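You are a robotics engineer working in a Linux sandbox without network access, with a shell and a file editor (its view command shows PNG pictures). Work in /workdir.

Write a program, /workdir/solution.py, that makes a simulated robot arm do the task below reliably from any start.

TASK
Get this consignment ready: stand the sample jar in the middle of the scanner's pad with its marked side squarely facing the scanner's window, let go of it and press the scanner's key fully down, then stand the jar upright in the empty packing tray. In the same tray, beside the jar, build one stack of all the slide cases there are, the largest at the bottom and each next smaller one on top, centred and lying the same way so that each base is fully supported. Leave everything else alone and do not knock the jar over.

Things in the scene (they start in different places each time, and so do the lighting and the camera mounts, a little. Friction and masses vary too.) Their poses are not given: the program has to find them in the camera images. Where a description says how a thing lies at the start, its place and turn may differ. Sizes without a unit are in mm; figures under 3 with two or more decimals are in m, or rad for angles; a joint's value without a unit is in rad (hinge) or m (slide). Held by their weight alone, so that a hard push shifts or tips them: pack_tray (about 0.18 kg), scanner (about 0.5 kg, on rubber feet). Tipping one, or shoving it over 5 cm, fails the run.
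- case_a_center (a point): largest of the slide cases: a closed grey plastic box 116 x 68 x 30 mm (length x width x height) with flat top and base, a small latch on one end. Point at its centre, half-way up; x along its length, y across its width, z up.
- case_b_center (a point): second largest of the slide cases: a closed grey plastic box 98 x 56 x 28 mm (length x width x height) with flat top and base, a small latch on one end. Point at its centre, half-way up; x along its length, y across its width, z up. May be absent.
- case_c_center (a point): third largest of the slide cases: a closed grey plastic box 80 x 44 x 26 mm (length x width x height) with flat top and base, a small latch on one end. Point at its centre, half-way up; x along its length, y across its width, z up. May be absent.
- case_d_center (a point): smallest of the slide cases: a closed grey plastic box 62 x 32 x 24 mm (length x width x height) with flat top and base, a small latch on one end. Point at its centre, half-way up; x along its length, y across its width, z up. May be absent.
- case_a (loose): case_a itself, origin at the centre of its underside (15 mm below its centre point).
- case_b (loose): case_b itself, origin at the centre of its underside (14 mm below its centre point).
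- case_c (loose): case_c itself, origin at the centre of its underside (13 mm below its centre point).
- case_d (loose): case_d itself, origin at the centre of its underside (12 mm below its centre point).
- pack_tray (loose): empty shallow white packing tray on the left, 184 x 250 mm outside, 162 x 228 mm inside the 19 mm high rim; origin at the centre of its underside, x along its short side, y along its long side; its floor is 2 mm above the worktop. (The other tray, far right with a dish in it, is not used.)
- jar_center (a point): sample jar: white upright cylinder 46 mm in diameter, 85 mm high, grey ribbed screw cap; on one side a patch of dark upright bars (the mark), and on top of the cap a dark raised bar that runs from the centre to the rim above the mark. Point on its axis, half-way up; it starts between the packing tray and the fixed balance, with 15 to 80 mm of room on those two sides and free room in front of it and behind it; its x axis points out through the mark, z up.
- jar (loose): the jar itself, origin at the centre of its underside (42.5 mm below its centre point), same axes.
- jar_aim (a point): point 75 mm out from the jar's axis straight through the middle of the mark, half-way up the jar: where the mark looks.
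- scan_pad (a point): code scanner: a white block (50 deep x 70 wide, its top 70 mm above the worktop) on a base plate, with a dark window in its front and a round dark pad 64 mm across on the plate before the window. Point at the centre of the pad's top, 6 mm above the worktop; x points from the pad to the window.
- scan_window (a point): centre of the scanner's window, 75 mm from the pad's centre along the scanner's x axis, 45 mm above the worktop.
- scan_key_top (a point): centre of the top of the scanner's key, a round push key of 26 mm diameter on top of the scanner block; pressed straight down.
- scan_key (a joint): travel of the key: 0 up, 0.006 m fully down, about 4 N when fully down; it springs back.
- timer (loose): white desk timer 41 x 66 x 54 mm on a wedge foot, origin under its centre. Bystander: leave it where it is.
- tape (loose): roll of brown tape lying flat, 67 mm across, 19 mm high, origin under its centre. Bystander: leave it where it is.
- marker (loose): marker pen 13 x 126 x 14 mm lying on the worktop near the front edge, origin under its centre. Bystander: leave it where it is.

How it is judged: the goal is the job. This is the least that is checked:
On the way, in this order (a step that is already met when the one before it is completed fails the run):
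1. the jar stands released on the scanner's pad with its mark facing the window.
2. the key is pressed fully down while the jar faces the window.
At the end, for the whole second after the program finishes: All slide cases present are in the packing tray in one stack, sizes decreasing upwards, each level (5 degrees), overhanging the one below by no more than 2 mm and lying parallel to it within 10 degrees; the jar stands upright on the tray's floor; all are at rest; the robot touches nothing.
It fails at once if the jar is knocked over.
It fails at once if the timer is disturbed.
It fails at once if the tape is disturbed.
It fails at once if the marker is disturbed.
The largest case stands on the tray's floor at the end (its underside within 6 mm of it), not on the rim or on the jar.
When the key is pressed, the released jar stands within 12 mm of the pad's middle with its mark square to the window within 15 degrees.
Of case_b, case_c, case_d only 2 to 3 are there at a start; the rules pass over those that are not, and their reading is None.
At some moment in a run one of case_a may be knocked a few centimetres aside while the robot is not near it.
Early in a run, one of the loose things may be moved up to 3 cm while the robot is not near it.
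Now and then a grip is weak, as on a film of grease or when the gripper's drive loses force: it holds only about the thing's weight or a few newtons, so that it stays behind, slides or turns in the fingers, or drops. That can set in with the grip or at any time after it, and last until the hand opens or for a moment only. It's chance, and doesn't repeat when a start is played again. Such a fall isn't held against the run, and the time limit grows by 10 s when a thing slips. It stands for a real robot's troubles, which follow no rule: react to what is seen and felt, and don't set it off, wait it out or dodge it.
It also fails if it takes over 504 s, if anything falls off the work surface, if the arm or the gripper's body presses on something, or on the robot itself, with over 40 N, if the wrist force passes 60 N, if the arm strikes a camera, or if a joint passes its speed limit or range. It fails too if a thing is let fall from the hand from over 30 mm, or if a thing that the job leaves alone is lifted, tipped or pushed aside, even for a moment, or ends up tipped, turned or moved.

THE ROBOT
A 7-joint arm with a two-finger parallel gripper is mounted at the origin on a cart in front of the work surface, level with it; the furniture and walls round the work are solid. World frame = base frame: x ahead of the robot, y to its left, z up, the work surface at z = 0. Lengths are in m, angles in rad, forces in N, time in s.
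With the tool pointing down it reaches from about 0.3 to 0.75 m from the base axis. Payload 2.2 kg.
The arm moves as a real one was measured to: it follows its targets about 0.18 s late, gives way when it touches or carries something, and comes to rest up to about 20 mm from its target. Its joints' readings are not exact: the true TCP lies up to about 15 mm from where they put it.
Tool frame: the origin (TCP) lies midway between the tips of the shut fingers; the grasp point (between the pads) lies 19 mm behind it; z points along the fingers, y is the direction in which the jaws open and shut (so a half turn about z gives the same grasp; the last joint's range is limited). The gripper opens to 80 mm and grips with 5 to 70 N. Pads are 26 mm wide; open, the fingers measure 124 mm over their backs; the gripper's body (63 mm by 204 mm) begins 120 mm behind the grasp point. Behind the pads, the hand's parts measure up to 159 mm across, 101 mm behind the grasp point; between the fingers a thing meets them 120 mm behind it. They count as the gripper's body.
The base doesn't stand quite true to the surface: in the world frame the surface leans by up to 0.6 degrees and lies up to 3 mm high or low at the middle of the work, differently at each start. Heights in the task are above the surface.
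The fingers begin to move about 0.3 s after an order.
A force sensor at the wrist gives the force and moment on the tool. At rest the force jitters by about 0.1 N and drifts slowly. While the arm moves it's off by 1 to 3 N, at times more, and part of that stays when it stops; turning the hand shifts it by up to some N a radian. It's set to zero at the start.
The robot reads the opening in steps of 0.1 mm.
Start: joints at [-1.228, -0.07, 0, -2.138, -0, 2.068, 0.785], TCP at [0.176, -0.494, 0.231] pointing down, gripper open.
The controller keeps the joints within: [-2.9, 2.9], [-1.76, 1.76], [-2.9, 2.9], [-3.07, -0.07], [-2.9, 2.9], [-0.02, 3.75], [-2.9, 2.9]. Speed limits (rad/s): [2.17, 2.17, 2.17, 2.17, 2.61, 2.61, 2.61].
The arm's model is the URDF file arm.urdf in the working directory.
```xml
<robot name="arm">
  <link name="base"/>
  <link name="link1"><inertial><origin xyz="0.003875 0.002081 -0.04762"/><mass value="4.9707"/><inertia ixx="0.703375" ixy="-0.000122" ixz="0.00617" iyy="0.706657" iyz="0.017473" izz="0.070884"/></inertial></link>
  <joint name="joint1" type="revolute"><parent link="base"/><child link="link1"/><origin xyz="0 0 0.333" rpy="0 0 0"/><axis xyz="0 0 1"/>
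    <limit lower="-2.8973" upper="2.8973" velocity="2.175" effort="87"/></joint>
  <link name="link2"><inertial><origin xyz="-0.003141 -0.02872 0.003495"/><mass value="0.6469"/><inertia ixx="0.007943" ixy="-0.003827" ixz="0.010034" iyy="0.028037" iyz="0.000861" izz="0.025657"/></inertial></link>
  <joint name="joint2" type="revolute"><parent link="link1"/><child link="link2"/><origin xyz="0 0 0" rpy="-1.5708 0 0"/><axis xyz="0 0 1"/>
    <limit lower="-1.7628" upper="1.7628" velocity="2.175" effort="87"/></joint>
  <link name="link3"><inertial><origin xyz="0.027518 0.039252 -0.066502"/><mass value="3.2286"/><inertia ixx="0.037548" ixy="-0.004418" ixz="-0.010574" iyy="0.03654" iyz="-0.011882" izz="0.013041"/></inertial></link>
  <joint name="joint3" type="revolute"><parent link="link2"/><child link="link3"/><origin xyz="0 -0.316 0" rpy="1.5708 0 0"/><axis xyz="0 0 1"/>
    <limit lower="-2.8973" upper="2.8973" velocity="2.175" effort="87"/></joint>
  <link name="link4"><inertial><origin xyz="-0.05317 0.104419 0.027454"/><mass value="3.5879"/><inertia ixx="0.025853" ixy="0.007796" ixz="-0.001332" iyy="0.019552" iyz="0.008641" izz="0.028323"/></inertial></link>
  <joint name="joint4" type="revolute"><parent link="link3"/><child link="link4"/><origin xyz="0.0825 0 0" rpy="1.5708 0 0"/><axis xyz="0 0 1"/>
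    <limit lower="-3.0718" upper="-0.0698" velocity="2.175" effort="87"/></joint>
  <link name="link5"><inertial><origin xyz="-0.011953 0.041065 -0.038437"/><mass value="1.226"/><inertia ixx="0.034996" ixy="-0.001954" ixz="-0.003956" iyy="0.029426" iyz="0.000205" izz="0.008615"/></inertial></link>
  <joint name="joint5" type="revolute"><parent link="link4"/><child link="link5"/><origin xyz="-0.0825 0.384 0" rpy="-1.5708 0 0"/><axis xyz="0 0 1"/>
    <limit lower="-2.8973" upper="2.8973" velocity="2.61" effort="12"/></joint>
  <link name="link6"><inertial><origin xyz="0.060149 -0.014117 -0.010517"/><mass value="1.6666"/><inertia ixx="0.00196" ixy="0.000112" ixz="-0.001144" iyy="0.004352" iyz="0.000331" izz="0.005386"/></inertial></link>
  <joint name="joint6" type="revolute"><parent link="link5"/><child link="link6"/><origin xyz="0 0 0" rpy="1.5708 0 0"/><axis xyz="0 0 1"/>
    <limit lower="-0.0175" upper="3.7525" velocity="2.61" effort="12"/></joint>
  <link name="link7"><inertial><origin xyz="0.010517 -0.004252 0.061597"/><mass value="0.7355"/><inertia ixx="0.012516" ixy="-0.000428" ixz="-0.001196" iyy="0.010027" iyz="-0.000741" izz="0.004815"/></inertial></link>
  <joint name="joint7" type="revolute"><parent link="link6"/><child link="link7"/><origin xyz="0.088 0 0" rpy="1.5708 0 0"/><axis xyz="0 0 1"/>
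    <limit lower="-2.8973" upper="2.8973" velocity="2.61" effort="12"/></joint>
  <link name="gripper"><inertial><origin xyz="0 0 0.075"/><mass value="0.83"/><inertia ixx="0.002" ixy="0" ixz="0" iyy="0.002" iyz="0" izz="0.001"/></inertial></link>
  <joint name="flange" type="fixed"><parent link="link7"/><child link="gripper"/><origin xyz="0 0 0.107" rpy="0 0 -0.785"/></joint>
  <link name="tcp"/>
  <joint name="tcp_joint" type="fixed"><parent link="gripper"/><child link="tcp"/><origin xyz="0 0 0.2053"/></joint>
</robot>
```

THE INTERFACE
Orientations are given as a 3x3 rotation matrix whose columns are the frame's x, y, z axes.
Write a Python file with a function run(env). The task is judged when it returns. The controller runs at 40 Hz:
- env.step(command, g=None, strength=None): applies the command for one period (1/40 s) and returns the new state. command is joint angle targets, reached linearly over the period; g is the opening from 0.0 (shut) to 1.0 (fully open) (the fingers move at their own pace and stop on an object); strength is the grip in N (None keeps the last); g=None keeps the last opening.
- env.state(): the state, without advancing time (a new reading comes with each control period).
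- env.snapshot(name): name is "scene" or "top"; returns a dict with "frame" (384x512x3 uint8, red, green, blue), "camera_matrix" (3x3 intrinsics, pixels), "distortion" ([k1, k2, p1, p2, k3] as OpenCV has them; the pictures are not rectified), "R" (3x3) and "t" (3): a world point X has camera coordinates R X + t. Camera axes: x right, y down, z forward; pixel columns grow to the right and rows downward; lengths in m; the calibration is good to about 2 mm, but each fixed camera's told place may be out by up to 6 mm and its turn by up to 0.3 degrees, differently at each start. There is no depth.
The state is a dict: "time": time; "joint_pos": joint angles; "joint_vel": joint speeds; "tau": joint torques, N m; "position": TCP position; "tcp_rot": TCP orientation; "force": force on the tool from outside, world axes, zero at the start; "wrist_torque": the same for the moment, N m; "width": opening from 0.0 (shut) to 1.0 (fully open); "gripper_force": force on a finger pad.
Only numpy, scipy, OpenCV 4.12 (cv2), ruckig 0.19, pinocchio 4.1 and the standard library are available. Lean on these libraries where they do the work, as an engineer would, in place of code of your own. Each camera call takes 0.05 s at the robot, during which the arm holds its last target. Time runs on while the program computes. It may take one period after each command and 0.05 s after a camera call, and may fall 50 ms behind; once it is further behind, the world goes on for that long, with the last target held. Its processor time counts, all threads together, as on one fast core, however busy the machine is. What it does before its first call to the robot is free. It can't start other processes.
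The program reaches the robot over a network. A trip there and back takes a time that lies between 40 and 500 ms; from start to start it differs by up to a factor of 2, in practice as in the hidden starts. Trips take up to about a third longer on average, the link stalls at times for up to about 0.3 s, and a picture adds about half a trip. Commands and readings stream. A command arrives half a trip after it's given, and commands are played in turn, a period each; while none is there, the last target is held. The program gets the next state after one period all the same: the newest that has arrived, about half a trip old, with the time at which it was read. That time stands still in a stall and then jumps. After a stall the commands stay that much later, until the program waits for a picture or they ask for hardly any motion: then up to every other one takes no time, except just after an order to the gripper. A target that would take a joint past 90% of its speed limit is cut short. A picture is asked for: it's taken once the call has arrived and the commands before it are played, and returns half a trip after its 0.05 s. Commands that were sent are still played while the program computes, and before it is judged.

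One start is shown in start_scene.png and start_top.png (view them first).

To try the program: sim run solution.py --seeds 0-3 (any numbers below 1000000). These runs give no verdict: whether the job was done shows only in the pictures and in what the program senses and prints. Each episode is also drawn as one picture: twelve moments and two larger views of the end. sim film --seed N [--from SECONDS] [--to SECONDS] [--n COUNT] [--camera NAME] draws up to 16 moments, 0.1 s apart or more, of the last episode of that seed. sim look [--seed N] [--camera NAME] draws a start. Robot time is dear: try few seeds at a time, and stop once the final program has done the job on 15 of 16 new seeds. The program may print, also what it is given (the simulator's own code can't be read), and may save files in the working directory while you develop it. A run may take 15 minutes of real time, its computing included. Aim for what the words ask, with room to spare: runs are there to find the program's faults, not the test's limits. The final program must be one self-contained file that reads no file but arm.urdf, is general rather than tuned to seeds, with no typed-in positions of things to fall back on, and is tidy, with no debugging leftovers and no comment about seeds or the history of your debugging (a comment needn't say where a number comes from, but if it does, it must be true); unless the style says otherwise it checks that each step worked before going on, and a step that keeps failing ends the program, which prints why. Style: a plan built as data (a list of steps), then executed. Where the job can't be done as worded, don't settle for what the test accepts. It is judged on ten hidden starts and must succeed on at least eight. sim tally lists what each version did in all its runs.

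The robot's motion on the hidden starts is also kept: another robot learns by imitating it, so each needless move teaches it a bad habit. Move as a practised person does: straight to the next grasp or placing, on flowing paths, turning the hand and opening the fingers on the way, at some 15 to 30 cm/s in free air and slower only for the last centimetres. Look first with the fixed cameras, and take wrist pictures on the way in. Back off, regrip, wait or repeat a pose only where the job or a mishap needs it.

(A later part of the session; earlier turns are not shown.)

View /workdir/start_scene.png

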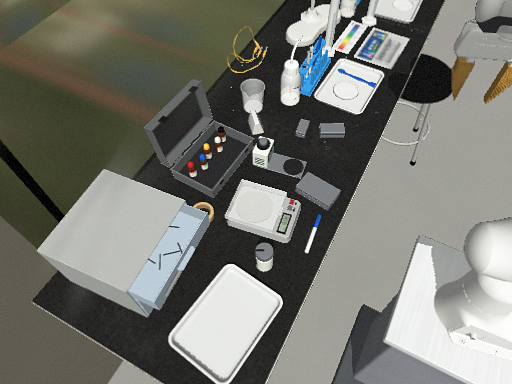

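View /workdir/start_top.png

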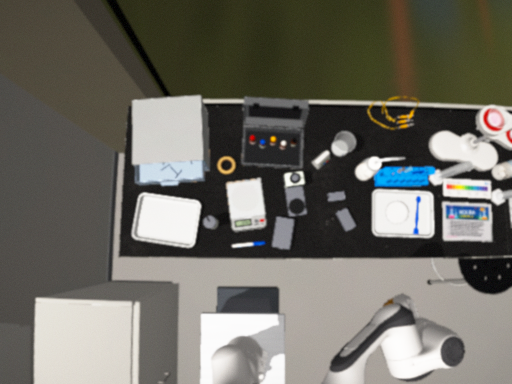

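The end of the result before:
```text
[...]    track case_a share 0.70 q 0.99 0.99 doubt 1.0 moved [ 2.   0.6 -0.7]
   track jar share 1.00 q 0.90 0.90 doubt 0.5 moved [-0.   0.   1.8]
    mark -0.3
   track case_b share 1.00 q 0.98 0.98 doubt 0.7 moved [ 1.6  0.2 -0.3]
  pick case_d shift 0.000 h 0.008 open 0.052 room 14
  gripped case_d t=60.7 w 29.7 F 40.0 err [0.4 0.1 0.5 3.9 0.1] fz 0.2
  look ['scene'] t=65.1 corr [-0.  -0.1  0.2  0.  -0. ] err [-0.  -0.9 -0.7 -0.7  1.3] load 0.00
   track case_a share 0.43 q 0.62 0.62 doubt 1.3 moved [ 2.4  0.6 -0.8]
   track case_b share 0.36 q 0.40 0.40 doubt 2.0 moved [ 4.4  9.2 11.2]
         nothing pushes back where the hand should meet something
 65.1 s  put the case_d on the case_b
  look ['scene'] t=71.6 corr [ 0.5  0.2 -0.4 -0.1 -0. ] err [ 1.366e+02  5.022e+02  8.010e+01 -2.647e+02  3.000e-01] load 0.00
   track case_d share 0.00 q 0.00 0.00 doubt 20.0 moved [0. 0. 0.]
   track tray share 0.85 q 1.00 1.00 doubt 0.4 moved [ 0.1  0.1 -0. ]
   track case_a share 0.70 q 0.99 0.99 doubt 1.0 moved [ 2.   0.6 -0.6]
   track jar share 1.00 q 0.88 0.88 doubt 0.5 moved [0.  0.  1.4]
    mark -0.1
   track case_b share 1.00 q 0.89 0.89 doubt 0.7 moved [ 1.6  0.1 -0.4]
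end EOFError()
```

```bash
cd /workdir; sed -n '/^# -* skills/,$p' dev/final.py | head -400
```

```bash
cd /workdir; sed -n '/^# -* skills/,$p' dev/final.py | tail -n +401
```

```text
# ---------------------------------------------------------------- skills

CRUISE_SPEED, TURN_SPEED, RISE_SPEED, SINK_SPEED = 0.27, 1.55, 0.18, 0.14
SET_DOWN_SPEED, PRESS_SPEED, DRAG_SPEED = 0.018, 0.028, 0.05
SIDE_MARGIN, TOP_MARGIN, CRUISE_MARGIN = 0.012, 0.012, 0.028
TOUCH_FORCE, KEY_FORCE, BUMP_FORCE, DRAG_FORCE = 1.6, 7.0, 7.0, 9.0
FEEL_DEPTH, ARRIVED, INNER_REACH = 0.020, 0.015, 0.38
SCENE_FIRST, TOP_FIRST, BOTH = [["scene"], ["top"]], [["top"], ["scene"]], [["top", "scene"]]
NEAR = 0.16                         # a thing just seen this near the hand needs no second look


@dataclass
class Spot:
    """Where a thing is to stand. Its yaw is None if any will do."""
    xy: np.ndarray
    yaw: float
    level: float
    base: Thing


@dataclass
class Grasp:
    """How the hand holds a thing."""
    turn: float                     # the hand's yaw less the thing's
    shift: float                    # of the thing's centre along the hand's x axis
    height: float                   # of the fingertips above its underside
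    width: float
    opening: float                  # of the fingers as they pass it


class Job:
    """The skills that the plan's steps use."""

    def __init__(self, env):
        self.bench = Bench()
        self.vision = self.bench.vision
        self.arm = Arm(env, self.vision)
        self.grasp = None
        self.grips = 0              # how many have been made
        self.origin = None          # the spot that the held thing came from
        self.rest_lift = 0.0        # the force sensor's reading with nothing in or against the hand
        self.pictures = []          # of the latest look
        self.just_seen = set()

    # ---- looking

    def take(self, cameras):
        return [Picture(*shot) for shot in [self.arm.picture(camera) for camera in cameras]]

    def survey(self):
        self.pictures = self.take(CAMERA)
        self.bench.survey(*self.pictures)

    def look(self, needed, also=(), batches=SCENE_FIRST):
        """Calibrate on the hand and measure things again, with the top camera too if need be."""
        bench, arm = self.bench, self.arm
        arm.wait(2 * PERIOD)
        self.pictures, self.just_seen = [], set()
        things = sorted({*needed, *also} - set(bench.in_hand), key=lambda t: (t.level, t.name))
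        for cameras in batches:
            new = self.take(cameras)
            self.pictures += new
            if bench.held:
                self.mind_grip()
                arm.load = np.clip(self.rest_lift - arm.lift, 0, 4)
            else:
                self.rest_lift = arm.lift
            bench.recalibrate(new)
            arm_clear = {p: bench.arm_clear(p) for p in self.pictures}
            self.just_seen |= {t for t in things if t not in self.just_seen
                               and bench.track(t, self.pictures, arm_clear)}
            unsettled = [t for t in things if t.lost or t.base in bench.cases and not t.stacked]
            if self.just_seen >= set(needed) and not unsettled:
                break

    def view_from(self, pose, picture):
        """The mask of what the arm would leave clear in a picture if the hand were at that pose."""
        expected = copy(picture)
        expected.q, expected.opening = self.arm.joints_for(pose, self.arm.q), self.arm.opening
        return self.bench.arm_clear(expected)

    def viewpoint(self, over, thing, back=None):
        """The pose nearest to `over`, on the way in, from which the scene camera sees a thing."""
        scene, bench = self.bench.first_pictures[0], self.bench
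        back = self.arm.pose[:2] - over[:2] if back is None else back
        unhindered = bench.share_in_view(scene, thing, self.vision.clear_of(scene, []))
        best, most = over, -1
        for short, up in ((0, 0), (0, 0.025), (0.04, 0.01), (0.07, 0.015), (0.10, 0.02), (0.13, 0.025)):
            pose = over + np.r_[back * min(short / (np.linalg.norm(back) + 1e-9), 1), up, 0, 0]
            pose[2] = max(pose[2], self.safe_heights(pose[None])[0] + TOP_MARGIN)
            share = bench.share_in_view(scene, thing, self.view_from(pose, scene)) / max(unhindered, 0.1)
            if share > most + 0.1:
                best, most = pose, share
            if share > 0.5:
                break
        return best

    def ways_aside(self, xy):
        """On either side of a place, the nearest pose that lets both cameras see it; the better first."""
        arm, place = self.arm, disc(0.11, [0.03], xy)

        def merit(pose):
            return min(sample(self.view_from(pose, p), p.project(place, self.vision.calibration)).mean() / 255
                       for p in self.bench.first_pictures) - distance(pose, arm.pose)
        sides = [[np.r_[min(xy[0], 0.5), y, max(arm.pose[2], 0.16), arm.pose[3], 0]
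                  for y in xy[1] + side * np.array([0.12, 0.2, 0.3]) if abs(y) < 0.5] for side in (-1, 1)]
        sides = [[pose for pose in poses if arm.can_turn_to(pose, pose[3])] for poses in sides]
        return sorted((max(poses, key=merit) for poses in sides if poses), key=merit, reverse=True)

    def refind(self, thing):
        """Look for a thing that has fallen or been thrown out of place."""
        bench = self.bench
        for pose in self.ways_aside(thing.pose[:2]):
            self.travel(pose)
            self.look([], [bench["tray"], *bench.loose], BOTH)
            if thing in self.just_seen:
                return
            thing.lost = True
            if found := bench.refind(thing, self.pictures):
                break
        else:
            raise StepFailed(f"the {thing.name} is nowhere to be seen")
        body, pose = found
        if not np.allclose(body.size, thing.size):
            raise StepFailed(f"the {thing.name} lies on its side")
        centre = self.vision.resting_frame(pose, 0).act(np.array([0, 0, thing.size[2] / 2]))
        thing.pose = np.r_[centre[:2], pose[2]]
        thing.level = centre[2] - self.vision.worktop(centre) - thing.size[2] / 2
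        thing.base, thing.lost, thing.stacked = None, False, False
        self.just_seen.add(thing)

    # ---- moving

    def carry_along(self):
        """Bring the held thing's place up to date with the hand's."""
        hand, grasp = self.arm.measured_pose, self.grasp
        self.bench.shift(self.bench.held, np.r_[hand[:2] + turned((grasp.shift, 0), hand[3]), hand[3] - grasp.turn],
                         hand[2] - self.vision.worktop(hand) - grasp.height)

    def safe_heights(self, poses, opening=0.0):
        """For each pose, the lowest z at which the hand and what it holds pass over everything."""
        points, held = hand_points(max(opening, self.arm.opening, self.arm.width)), self.bench.held
        if held:
            below = turned(held.footprint, -self.grasp.turn) + (self.grasp.shift, 0)
            points = np.vstack([points, np.c_[below, np.full(len(below), -self.grasp.height)]])
        xy = np.array([pose[:2] + turned(points[:, :2], pose[3]) for pose in poses])
        reach_up = max(poses[:, 2].max(), 0.125) + 0.030 + points[:, 2]
        heights = self.bench.heights(xy, reach_up, SIDE_MARGIN, self.bench.in_hand)
        return (heights - points[:, 2]).max(1) + self.vision.worktop(poses.T)

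    def route(self, start, goal, opening):
        """Poses from start to goal, straight or bowed round tall things, and their safe heights."""
        length = distance(start, goal)
        shares = np.linspace(0, 1, int(max(length, 0.1 * abs(goal[3] - start[3])) / 0.01) + 2)[:, None]
        routes = []
        for bow in (0, 0.04, 0.08) if length > 0.3 else (0,):
            poses = start + shares * (goal - start) - np.sin(np.pi * shares) * (bow, 0, 0, 0, 0)
            safe = self.safe_heights(poses, opening) + TOP_MARGIN
            if bow == 0 or np.linalg.norm(poses[:, :2], axis=1).min() > INNER_REACH:
                routes.append((max(safe.max(), start[2], goal[2]) + 0.4 * bow, bow, safe))
            if routes[0][0] < 0.095:
                break
        return min(routes, key=lambda route: route[0])[1:]

    def path_to(self, goal, opening=None, sink_speed=RISE_SPEED):
        """An arc to a pose: up, across and down, overlapping as far as the things below allow.

        Returns the path and the finger orders for it. The fingers widen at once and have done so
        before the descent; they narrow only when they are clear of what they have let go.
        """
        start, widen = self.arm.pose, 0 if opening is None else opening - self.arm.opening
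        move = goal - start
        bow, safe = self.route(start, goal, opening or 0)
        length = max(np.linalg.norm(move[:2]), abs(move[3]) * CRUISE_SPEED / TURN_SPEED, 1e-4)
        fingers = (FINGER_DELAY / 2 + widen / FINGER_SPEED) * (widen > 0.002)
        across = ramp(length, CRUISE_SPEED, 0.6, duration=fingers or None)
        safe = np.maximum(safe[:-1], safe[1:])[np.minimum(across * (len(safe) - 1), len(safe) - 2).astype(int)]
        leaving, arriving = across * length < 0.002, (1 - across) * length < 0.002
        safe[leaving & ~arriving | arriving & (np.arange(1, len(across) + 1) * PERIOD > fingers - 0.2)] = -1
        cruise = max(safe.max() + (CRUISE_MARGIN - TOP_MARGIN) * (length > 0.15), start[2], goal[2])
        up = ramp(cruise - start[2], RISE_SPEED, 0.6)
        quickest = ramp(cruise - goal[2], sink_speed, 0.5, 0.25)
        count = len(up) + len(across) + len(quickest)
        risen = start[2] + (cruise - start[2]) * placed(up, 0, count)
        begin = next(k for k in range(len(up) + 1) if (risen[k:k + len(across)] >= safe - 1e-6).all())
        # The descent starts as early as it may: spread out if that is safe, else late and short.
        end = begin + len(across)
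        descents = [(ramp(cruise - goal[2], sink_speed, 0.5, 0.25, periods * PERIOD), end - periods)
                    for periods in range(len(across), len(quickest), -10)]
        descents += [(quickest, k) for k in range(max(end - len(quickest), 0), count)]
        for down, sink in descents:
            z = risen + (goal[2] - cruise) * placed(down, sink, count)
            if (z[begin:end] >= safe - 1e-6).all():
                break
        shares = placed(across, begin, count)[:, None]
        path = start + shares * move - np.sin(np.pi * shares) * (bow, 0, 0, 0, 0)
        path[:, 2] = z
        path = path[:max(len(up), end, sink + len(down))]
        return path, {0 if widen > 0 else min(begin + leaving.sum(), len(path)): opening} if widen else {}

    def dropped(self):
        return self.bench.held is not None and self.arm.width < self.grasp.width - 0.008

    def grip_is_weak(self):
        return self.bench.held is not None and self.arm.state["gripper_force"] < 0.6 * GRIP_FORCE

    def mind_grip(self):
        """Follow the held thing while it is there. Returns whether it is gone."""
        if self.bench.held and not self.dropped():
            self.carry_along()
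        return self.dropped()

    def check_still_held(self):
        if self.dropped():
            thing, origin = self.bench.held, self.origin
            if distance(thing.pose, origin.xy) < 0.02:
                self.bench.shift(thing, np.r_[origin.xy, origin.yaw], origin.level)
                thing.base = origin.base
            else:
                self.bench.shift(thing, thing.pose, 0.0)
                thing.lost = True
            self.bench.held, self.arm.load, self.arm.push, self.just_seen = None, 0.0, 0.0, set()
            raise StepFailed(f"the {thing.name} slipped out of the fingers")

    def grip_fails(self):
        """Whether the held thing is gone, or the grip is weak while it can still be put straight back."""
        return self.mind_grip() or self.grip_is_weak() and distance(self.arm.pose, self.origin.xy) < 0.04

    def give_up_grip(self):
        self.check_still_held()
        thing = self.bench.held
        self.put_back()
        raise StepFailed(f"the grip on the {thing.name} went weak")

    def travel(self, goal, opening=None):
        """Move through free air, setting the fingers on the way and minding what they hold."""
        if self.arm.play(*self.path_to(goal, opening), self.grip_fails):
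            self.give_up_grip()
        self.check_still_held()

    def put_back(self):
        """Lower the held thing straight to where it came from, and let go."""
        arm, thing, origin = self.arm, self.bench.held, self.origin
        goal = self.hand_pose(origin.xy, origin.yaw, origin.level, self.grasp)
        lifted = np.linalg.norm((arm.pose - goal)[:3])
        arm.play(*self.path_to(goal, sink_speed=SINK_SPEED),
                 lambda: self.dropped() or arm.lift - self.rest_lift > BUMP_FORCE)
        self.check_still_held()
        self.bench.shift(thing, np.r_[origin.xy, origin.yaw], origin.level)
        thing.base = origin.base
        self.just_seen = {thing} if lifted < 0.015 else set()
        self.let_go(self.grasp.opening)

    def feel_down(self, goal, creep_height, creep_speed, force):
        """Creep down to where contact is expected and push until it pushes back with a force.

        Returns the readings (z, force) along the way.
        """
        arm, felt = self.arm, []
        path, _ = self.path_to(goal + (0, 0, creep_height, 0, 0), sink_speed=SINK_SPEED)
        creep, begin = ramp(creep_height + 0.001, creep_speed, 0.2), max(len(path) - 10, 0)
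        count = max(begin + len(creep), len(path))
        path = np.vstack([path, np.tile(path[-1], (count, 1))])[:count]
        path[:, 2] -= (creep_height + 0.001) * placed(creep, begin, count)

        def touched():
            if distance(arm.measured_pose, goal) > ARRIVED:
                return self.grip_fails()
            felt.append((arm.measured_pose[2], arm.lift - self.rest_lift + arm.load))
            moving = abs(arm.state["joint_vel"]).max() > 0.1
            slides = self.grip_is_weak() and felt[-1][0] < goal[2] - 0.002
            pushed = np.mean(felt[-3:], 0)[1] > (BUMP_FORCE if moving else force)
            return self.mind_grip() or slides or pushed and felt[-1][0] < goal[2] + 0.06
        further = path[-1] - ramp(FEEL_DEPTH, SET_DOWN_SPEED, 0.2)[:, None] * (0, 0, FEEL_DEPTH, 0, 0)
        met = (arm.play(path, stop=touched) or arm.push_with(force + 2.0, 0.3, touched) or arm.wait_for(touched, 0.8)
               or arm.play(further, stop=touched) or arm.wait_for(touched, 0.8))
        self.check_still_held()
        if met and not felt:
            self.give_up_grip()
        if not met:
            arm.push_with(0, 0.2)
            raise StepFailed("nothing pushes back where the hand should meet something")
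        return np.array(felt)

    # ---- grasping

    def hand_pose(self, xy, yaw, level, grasp):
        """The hand's pose when it holds a thing that stands so."""
        hand_yaw = yaw + grasp.turn
        return np.r_[xy - turned((grasp.shift, 0), hand_yaw),
                     self.vision.worktop(xy) + level + grasp.height, hand_yaw, 0]

    def grasp_pose(self, thing, grasp):
        return self.hand_pose(thing.pose[:2], thing.pose[2], thing.level, grasp)

    def room(self, pose, opening, thing):
        """The hand's clearance from everything but the thing it is round, and that thing's stack."""
        points = hand_points(opening)
        return self.bench.clearance(pose[:2] + turned(points[:, :2], pose[3]),
                                    pose[2] - self.vision.worktop(pose) + points[:, 2], thing)

    def cheapest(self, options, thing):
        """Of (cost, pose, grasp) options, the cheapest once a lack of room is counted in."""
        best = (np.inf, None, None)
        for cost, pose, grasp in sorted(options, key=lambda option: option[0]):
            if cost < best[0] and self.arm.can_turn_to(pose, pose[3]):
                cost += 600 * max(0.010 - self.room(pose, grasp.opening, thing), 0)
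                best = min(best, (cost, pose, grasp), key=lambda option: option[0])
        return best

    def best_placing(self, thing, spot, grasp, from_yaw):
        """(cost, hand pose, grasp) for setting a thing on a spot with the least turning."""
        now = from_yaw - grasp.turn
        if spot.yaw is None:
            yaws = now + degrees(90, 15)
        else:
            period = np.pi if thing in self.bench.cases else 2 * np.pi
            yaws = now + wrap(spot.yaw - now, period) + period * np.array([0, -1, 1])
        poses = [self.hand_pose(spot.xy, yaw, spot.level, grasp) for yaw in yaws]
        return self.cheapest([(abs(pose[3] - from_yaw) / 2, pose, grasp) for pose in poses], thing)

    def choose_grasp(self, thing, spot):
        """The grasp with room for the hand, here and at the spot, and the least turning."""
        now, width = self.arm.pose[3], thing.size[1]
        if thing in self.bench.cases:
            turns = np.pi * (np.round((now - thing.pose[2]) / np.pi) + np.array([0, -1, 1]))
            heights, gaps = (0.008, min(0.020, thing.size[2] - 0.009)), (0.010, 0.006)
            shifts = thing.size[0] * np.array([0, -0.1, 0.1, -0.2, 0.2])
        else:
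            turns = now - thing.pose[2] + degrees(225, 15)
            heights, gaps, shifts = (0.036, 0.058), (0.013, 0.007), [0]
        view = thing.pose[:2] - self.bench.first_pictures[0].centre[:2]

        def preference(turn, height):
            yaw = thing.pose[2] + turn
            hidden = abs(turned(view, -yaw)[1]) / np.linalg.norm(view)      # by the hand's long side
            unseen = thing not in self.just_seen and thing.name == "jar"
            return abs(yaw - now) + 1.5 * (height > heights[0]) + 5 * max(hidden - 0.5, 0) * unseen, turn, height
        best, least = None, np.inf
        for base_cost, turn, height in sorted(preference(*option) for option in product(turns, heights)):
            if base_cost >= least:
                break
            grasps = [(100 * abs(shift) + 200 * (gaps[0] - gap),
                       Grasp(turn, shift, height, width, min(width + 2 * gap, FULL_OPENING)))
                      for shift, gap in product(shifts, gaps)]
            cost, pose, grasp = self.cheapest([(base_cost + extra, self.grasp_pose(thing, g), g)
                                               for extra, g in grasps], thing)
            if cost < least:
                placing_cost, place, _ = self.best_placing(thing, spot, grasp, pose[3])
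                if place is not None and spot.yaw is not None and thing not in self.bench.cases:
                    placing_cost -= abs(wrap(spot.yaw - thing.pose[2])) / 2   # the same for every grasp
                if cost + placing_cost < least:
                    best, least = grasp, cost + placing_cost
        if best is None:
            raise StepFailed(f"the wrist cannot turn far enough for the {thing.name}")
        return best

    def above(self, pose, top):
        """The pose raised until the hand, or what it holds, is well above that height."""
        hanging = self.grasp.height if self.bench.held else 0
        return np.r_[pose[:2], self.vision.worktop(pose) + top + hanging + CRUISE_MARGIN, pose[3:]]

    def approach(self, thing, spot, also, batches=SCENE_FIRST):
        """Bring the hand near a thing and measure it there, unless that has just been done."""
        if thing.lost:
            return self.refind(thing)
        if thing in self.just_seen and distance(thing.pose, self.arm.pose) < NEAR:
            return
        grasp = self.choose_grasp(thing, spot)
        top = max(t.top for t in (thing, *self.bench.load_on(thing)))
        self.travel(self.viewpoint(self.above(self.grasp_pose(thing, grasp), top), thing), grasp.opening)
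        neighbours = [t for t in self.bench.cases if distance(t.pose, thing.pose) < 0.13]
        self.look([thing], [*also, *(t for t in neighbours if not t.lost)], batches)
        if thing not in self.just_seen:
            self.refind(thing)

    def drag_clear(self, case, grasp):
        """Slide a case away from what leaves the fingers no room, by pressing on its lid."""
        arm, hand = self.arm, self.grasp_pose(case, grasp)
        wide = min(grasp.width + 0.020, FULL_OPENING)

        def merit(move):
            way = np.vstack([case.at(case.footprint) + share * move[:2] for share in (0.5, 1)])
            free = self.bench.clearance(way, np.full(len(way), case.level + 0.003), case)
            towards_edge = max(-move[0], 0)
            return min(self.room(hand + move, wide, case), 0.012) + 3 * min(free, 0) - \
                0.1 * (np.linalg.norm(move) + towards_edge)
        move = max((np.r_[turned((reach, 0), case.pose[2] + way), 0, 0, 0]
                    for reach, way in product((0.02, 0.035, 0.05), degrees(180, 45))), key=merit)
        lid = np.r_[case.pose[:2], self.vision.worktop(case.pose) + case.top, hand[3:]]
        self.travel(self.above(lid, case.top), opening=grasp.width / 3)
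        arm.wait_for(lambda: arm.width < grasp.width / 2, 2.0)
        self.feel_down(lid, 0.006, SET_DOWN_SPEED, TOUCH_FORCE)
        arm.push_with(DRAG_FORCE, 0.2)
        pull = move * (1 + 0.005 / np.linalg.norm(move))        # the arm gives way by about 5 mm
        arm.play(arm.pose + ramp(np.linalg.norm(pull), DRAG_SPEED, 0.2)[:, None] * pull)
        arm.push_with(0, 0.2)
        self.bench.shift(case, case.pose + move[:3], case.level)
        self.just_seen = set()
```

```text
    def pick(self, thing, grasp):
        """Go down round a thing and grip it."""
        arm, goal = self.arm, self.grasp_pose(thing, grasp)
        if thing in self.bench.cases and thing.base is None and self.room(goal, grasp.opening, thing) < 0.001:
            self.drag_clear(thing, grasp)
            raise StepFailed(f"the {thing.name} had to be dragged clear to make room for the fingers")
        self.just_seen, self.grips = set(), self.grips + 1
        path, orders = self.path_to(goal, grasp.opening, SINK_SPEED)
        orders[max(len(path) - round(0.6 * FINGER_DELAY / PERIOD), 1)] = 0.0

        def bumped():
            return arm.lift - self.rest_lift > BUMP_FORCE and arm.pose[2] < arm.measured_pose[2] and \
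                distance(arm.measured_pose, goal) < 0.02

        def closed():
            return arm.state["gripper_force"] > 0.8 * GRIP_FORCE or arm.width < grasp.width - 0.008
        trouble = None
        if arm.play(path, orders, bumped) or arm.wait_for(lambda: closed() or bumped(), 1.6) and bumped():
            trouble = "a finger struck something beside"
        elif not closed():
            trouble = "the grip is weak on"
        elif abs(arm.width - grasp.width + 0.002) > 0.004:
            trouble = "the fingers did not close on the width of"
        hand = arm.measured_pose
        if trouble:
            self.let_go(grasp.opening)
            raise StepFailed(f"{trouble} the {thing.name}")
        self.grasp = replace(grasp, turn=grasp.turn if thing in self.bench.cases else hand[3] - thing.pose[2],
                             shift=turned(thing.pose[:2] - hand[:2], -hand[3])[0],
                             height=grasp.height + hand[2] - goal[2])
        self.origin = Spot(thing.pose[:2], thing.pose[2], thing.level, thing.base)
        self.bench.held, thing.base, thing.stacked = thing, None, False

    def let_go(self, opening):
        """Open the fingers and, while they respond, stop pushing down."""
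        arm, held = self.arm, self.bench.held
        arm.opening, self.bench.held = opening, None
        relief = np.array([0, 0, max(arm.measured_pose[2] - arm.pose[2], 0), 0, 0])
        start, push, load = arm.pose, arm.push, arm.load
        for share in ramp(1, 9, 60, duration=FINGER_DELAY + 0.22):
            arm.push, arm.load = push * (1 - share), load * (1 - share)
            arm.step(arm.joints_for(start + share * relief, arm.q))
        if not held:
            arm.wait_for(lambda: arm.width > opening - 0.004, 2.0)

    def set_down(self, spot):
        """Lower the held thing until the spot bears it, and let go."""
        thing = self.bench.held
        goal = self.best_placing(thing, spot, self.grasp, self.arm.pose[3])[1]
        self.feel_down(goal, 0.006, SET_DOWN_SPEED, TOUCH_FORCE)
        self.carry_along()
        self.bench.shift(thing, thing.pose, spot.level)
        thing.base, thing.stacked = spot.base, thing in self.bench.cases
        self.just_seen = set()
        self.let_go(self.grasp.opening)

    def press(self, key):
        """Push the key down with the shut fingers, and check that it gave way and then bottomed."""
        bottom = key - (0, 0, KEY_TRAVEL, 0, 0)
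        z, force = self.feel_down(bottom, KEY_TRAVEL + 0.005, PRESS_SPEED, KEY_FORCE).T
        self.arm.push_with(0, 0.15)
        travel = z[force < 2.0][-1] - z[-1]
        if travel < KEY_TRAVEL / 2 or abs(bottom[2] - z[-1]) > 0.007:
            raise StepFailed("the key did not go down under the fingers")


# ---------------------------------------------------------------- the plan

JAR_IN_TRAY, STACK_IN_TRAY, BESIDE_TRAY = (0, 0.068), (-0.005, -0.052), (-0.005, -0.27)     # in the tray's frame
MAX_TRIES = 6


@dataclass(eq=False)
class Put:
    """Move a thing onto another. Subclasses say exactly where, and when it stands well."""
    thing: Thing
    base: Thing

    def __str__(self):
        return f"put the {self.thing.name} on the {self.base.name}"

    def done(self, job):
        return self.thing.base is self.base and not self.thing.lost and self.stands_well(job)

    def find_thing(self, job):
        """Bring the hand to the thing and look at it, and at the tray in passing."""
        job.approach(self.thing, self.spot(), also=job.bench.watched)

    def check_base(self, job, hover):
        """Carry the thing to its base and see that this is where it was."""
        bottom = [self.base, *job.bench.under(self.base)][-1]
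        job.travel(job.viewpoint(hover, bottom))
        job.look([bottom], also=[self.base])

    def perform(self, job, still_due):
        self.find_thing(job)
        if not still_due():
            return
        job.pick(self.thing, job.choose_grasp(self.thing, self.spot()))
        spot = self.spot()
        if distance(spot.xy, job.origin.xy) > NEAR:
            goal = job.best_placing(self.thing, spot, job.grasp, job.arm.pose[3])[1]
            self.check_base(job, job.above(goal, spot.level))
            job.check_still_held()
            if self.base.lost:
                raise StepFailed(f"the {self.base.name} is not where it was")
        job.set_down(self.spot())


@dataclass(eq=False)
class PutOnPad(Put):
    scan: "PressKey"

    def spot(self):
        return Spot(self.base.pose[:2], self.base.pose[2], PAD_LEVEL, self.base)

    def done(self, job):
        return self.scan.pressed or super().done(job)

    def stands_well(self, job):
        return np.linalg.norm(self.base.local(self.thing.pose[:2])) < 0.007 and \
            abs(wrap(self.thing.pose[2] - self.base.pose[2])) < np.radians(9)

    def find_thing(self, job):
        job.approach(self.thing, self.spot(), also=[self.base, *job.bench.watched], batches=BOTH)


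class PutInTray(Put):
    def spot(self):
        is_jar = self.thing.name == "jar"
        return Spot(self.base.at(JAR_IN_TRAY if is_jar else STACK_IN_TRAY),
                    None if is_jar else self.base.pose[2], TRAY_FLOOR, self.base)

    def check_base(self, job, hover):
        if self.thing.name == "jar":
            job.travel(hover)
            job.look([self.base], batches=TOP_FIRST)

    def stands_well(self, job):
        """Wholly on the tray's floor, and with room for the hand to go on stacking."""
        thing, cases = self.thing, job.bench.cases
        outline = self.base.local(thing.at(thing.solids[0][:, :2]))
        if (abs(outline) > TRAY_INSIDE / 2 + 0.001).any():
            return False
        waiting = [c for c in cases[1:] if c not in job.bench.load_on(cases[0])]
        if thing is cases[0] and waiting:
            level = max(t.top for t in (thing, *job.bench.load_on(thing)))
            grasp = Grasp(0, 0, 0.008, waiting[0].size[1], waiting[0].size[1] + 0.020)
            return job.room(job.hand_pose(thing.pose[:2], thing.pose[2], level, grasp), grasp.opening, thing) > 0.004
        return True


class PutOnCase(Put):
    def spot(self):
        return Spot(self.base.pose[:2], self.base.pose[2], self.base.top, self.base)

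    def stands_well(self, job):
        return (abs(self.base.local(self.thing.pose[:2])) < (0.006, 0.004)).all() and \
            abs(wrap(self.thing.pose[2] - self.base.pose[2], np.pi)) < np.radians(4)


@dataclass(eq=False)
class PressKey:
    scanner: Thing
    jar: Thing
    pressed: bool = False

    def __str__(self):
        return "press the scanner's key"

    def done(self, job):
        return self.pressed

    def key(self, job):
        xy = self.scanner.at(KEY_OFFSET)
        return np.r_[xy, job.vision.worktop(xy) + KEY_TOP, job.arm.pose[3], 0]

    def perform(self, job, still_due):
        job.travel(job.above(self.key(job), KEY_TOP), opening=0.0)
        job.look([self.jar, self.scanner], also=[job.bench["tray"]])
        if still_due():
            job.press(self.key(job))
            self.pressed = True


@dataclass(eq=False)
class Withdraw:
    """Take the hand away, and look whether everything stands as it should."""
    grips_checked: int = None

    def __str__(self):
        return "withdraw and check the tray"

    def done(self, job):
        return self.grips_checked == job.grips

    def perform(self, job, still_due):
        bench = job.bench
        beside = np.r_[bench["tray"].at(BESIDE_TRAY), job.arm.pose[2:]]
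        job.travel(job.above(beside, bench.cases[-1].top + 0.02))
        job.look(bench.watched)
        if not job.just_seen >= {t for t in bench.watched if not t.lost}:
            raise StepFailed("the cameras do not show all that is in the tray")
        self.grips_checked = job.grips


def make_plan(bench):
    jar, scanner, tray, cases = bench["jar"], bench["scanner"], bench["tray"], bench.cases
    scan = PressKey(scanner, jar)
    return [PutOnPad(jar, scanner, scan),
            scan,
            PutInTray(jar, tray),
            PutInTray(cases[0], tray),
            *(PutOnCase(upper, lower) for lower, upper in zip(cases, cases[1:])),
            Withdraw()]


def execute(job, plan):
    """Always work on the first step that is not done, so that a spoilt one is done again."""
    def due():
        return next((step for step in plan if not step.done(job)), None)

    tries, reason = Counter(), {}
    while step := due():
        tries[step] += 1
        if tries[step] > MAX_TRIES:
            raise StepFailed(f"cannot {step}: {reason.get(step, 'the result does not pass its check')}")
        print(f"{job.arm.state['time']:5.1f} s  {step}")
        try:
            step.perform(job, still_due=lambda: due() is step)
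        except StepFailed as failure:
            reason[step] = failure
            print(f"         {failure}")
            if job.bench.held:
                with suppress(StepFailed):          # a thing lost on the way is searched for next
                    job.put_back()


def run(env):
    job = Job(env)
    try:
        job.survey()
        execute(job, make_plan(job.bench))
        print(f"{job.arm.state['time']:5.1f} s  done")
    except StepFailed as failure:
        print(f"stopped: {failure}")
```

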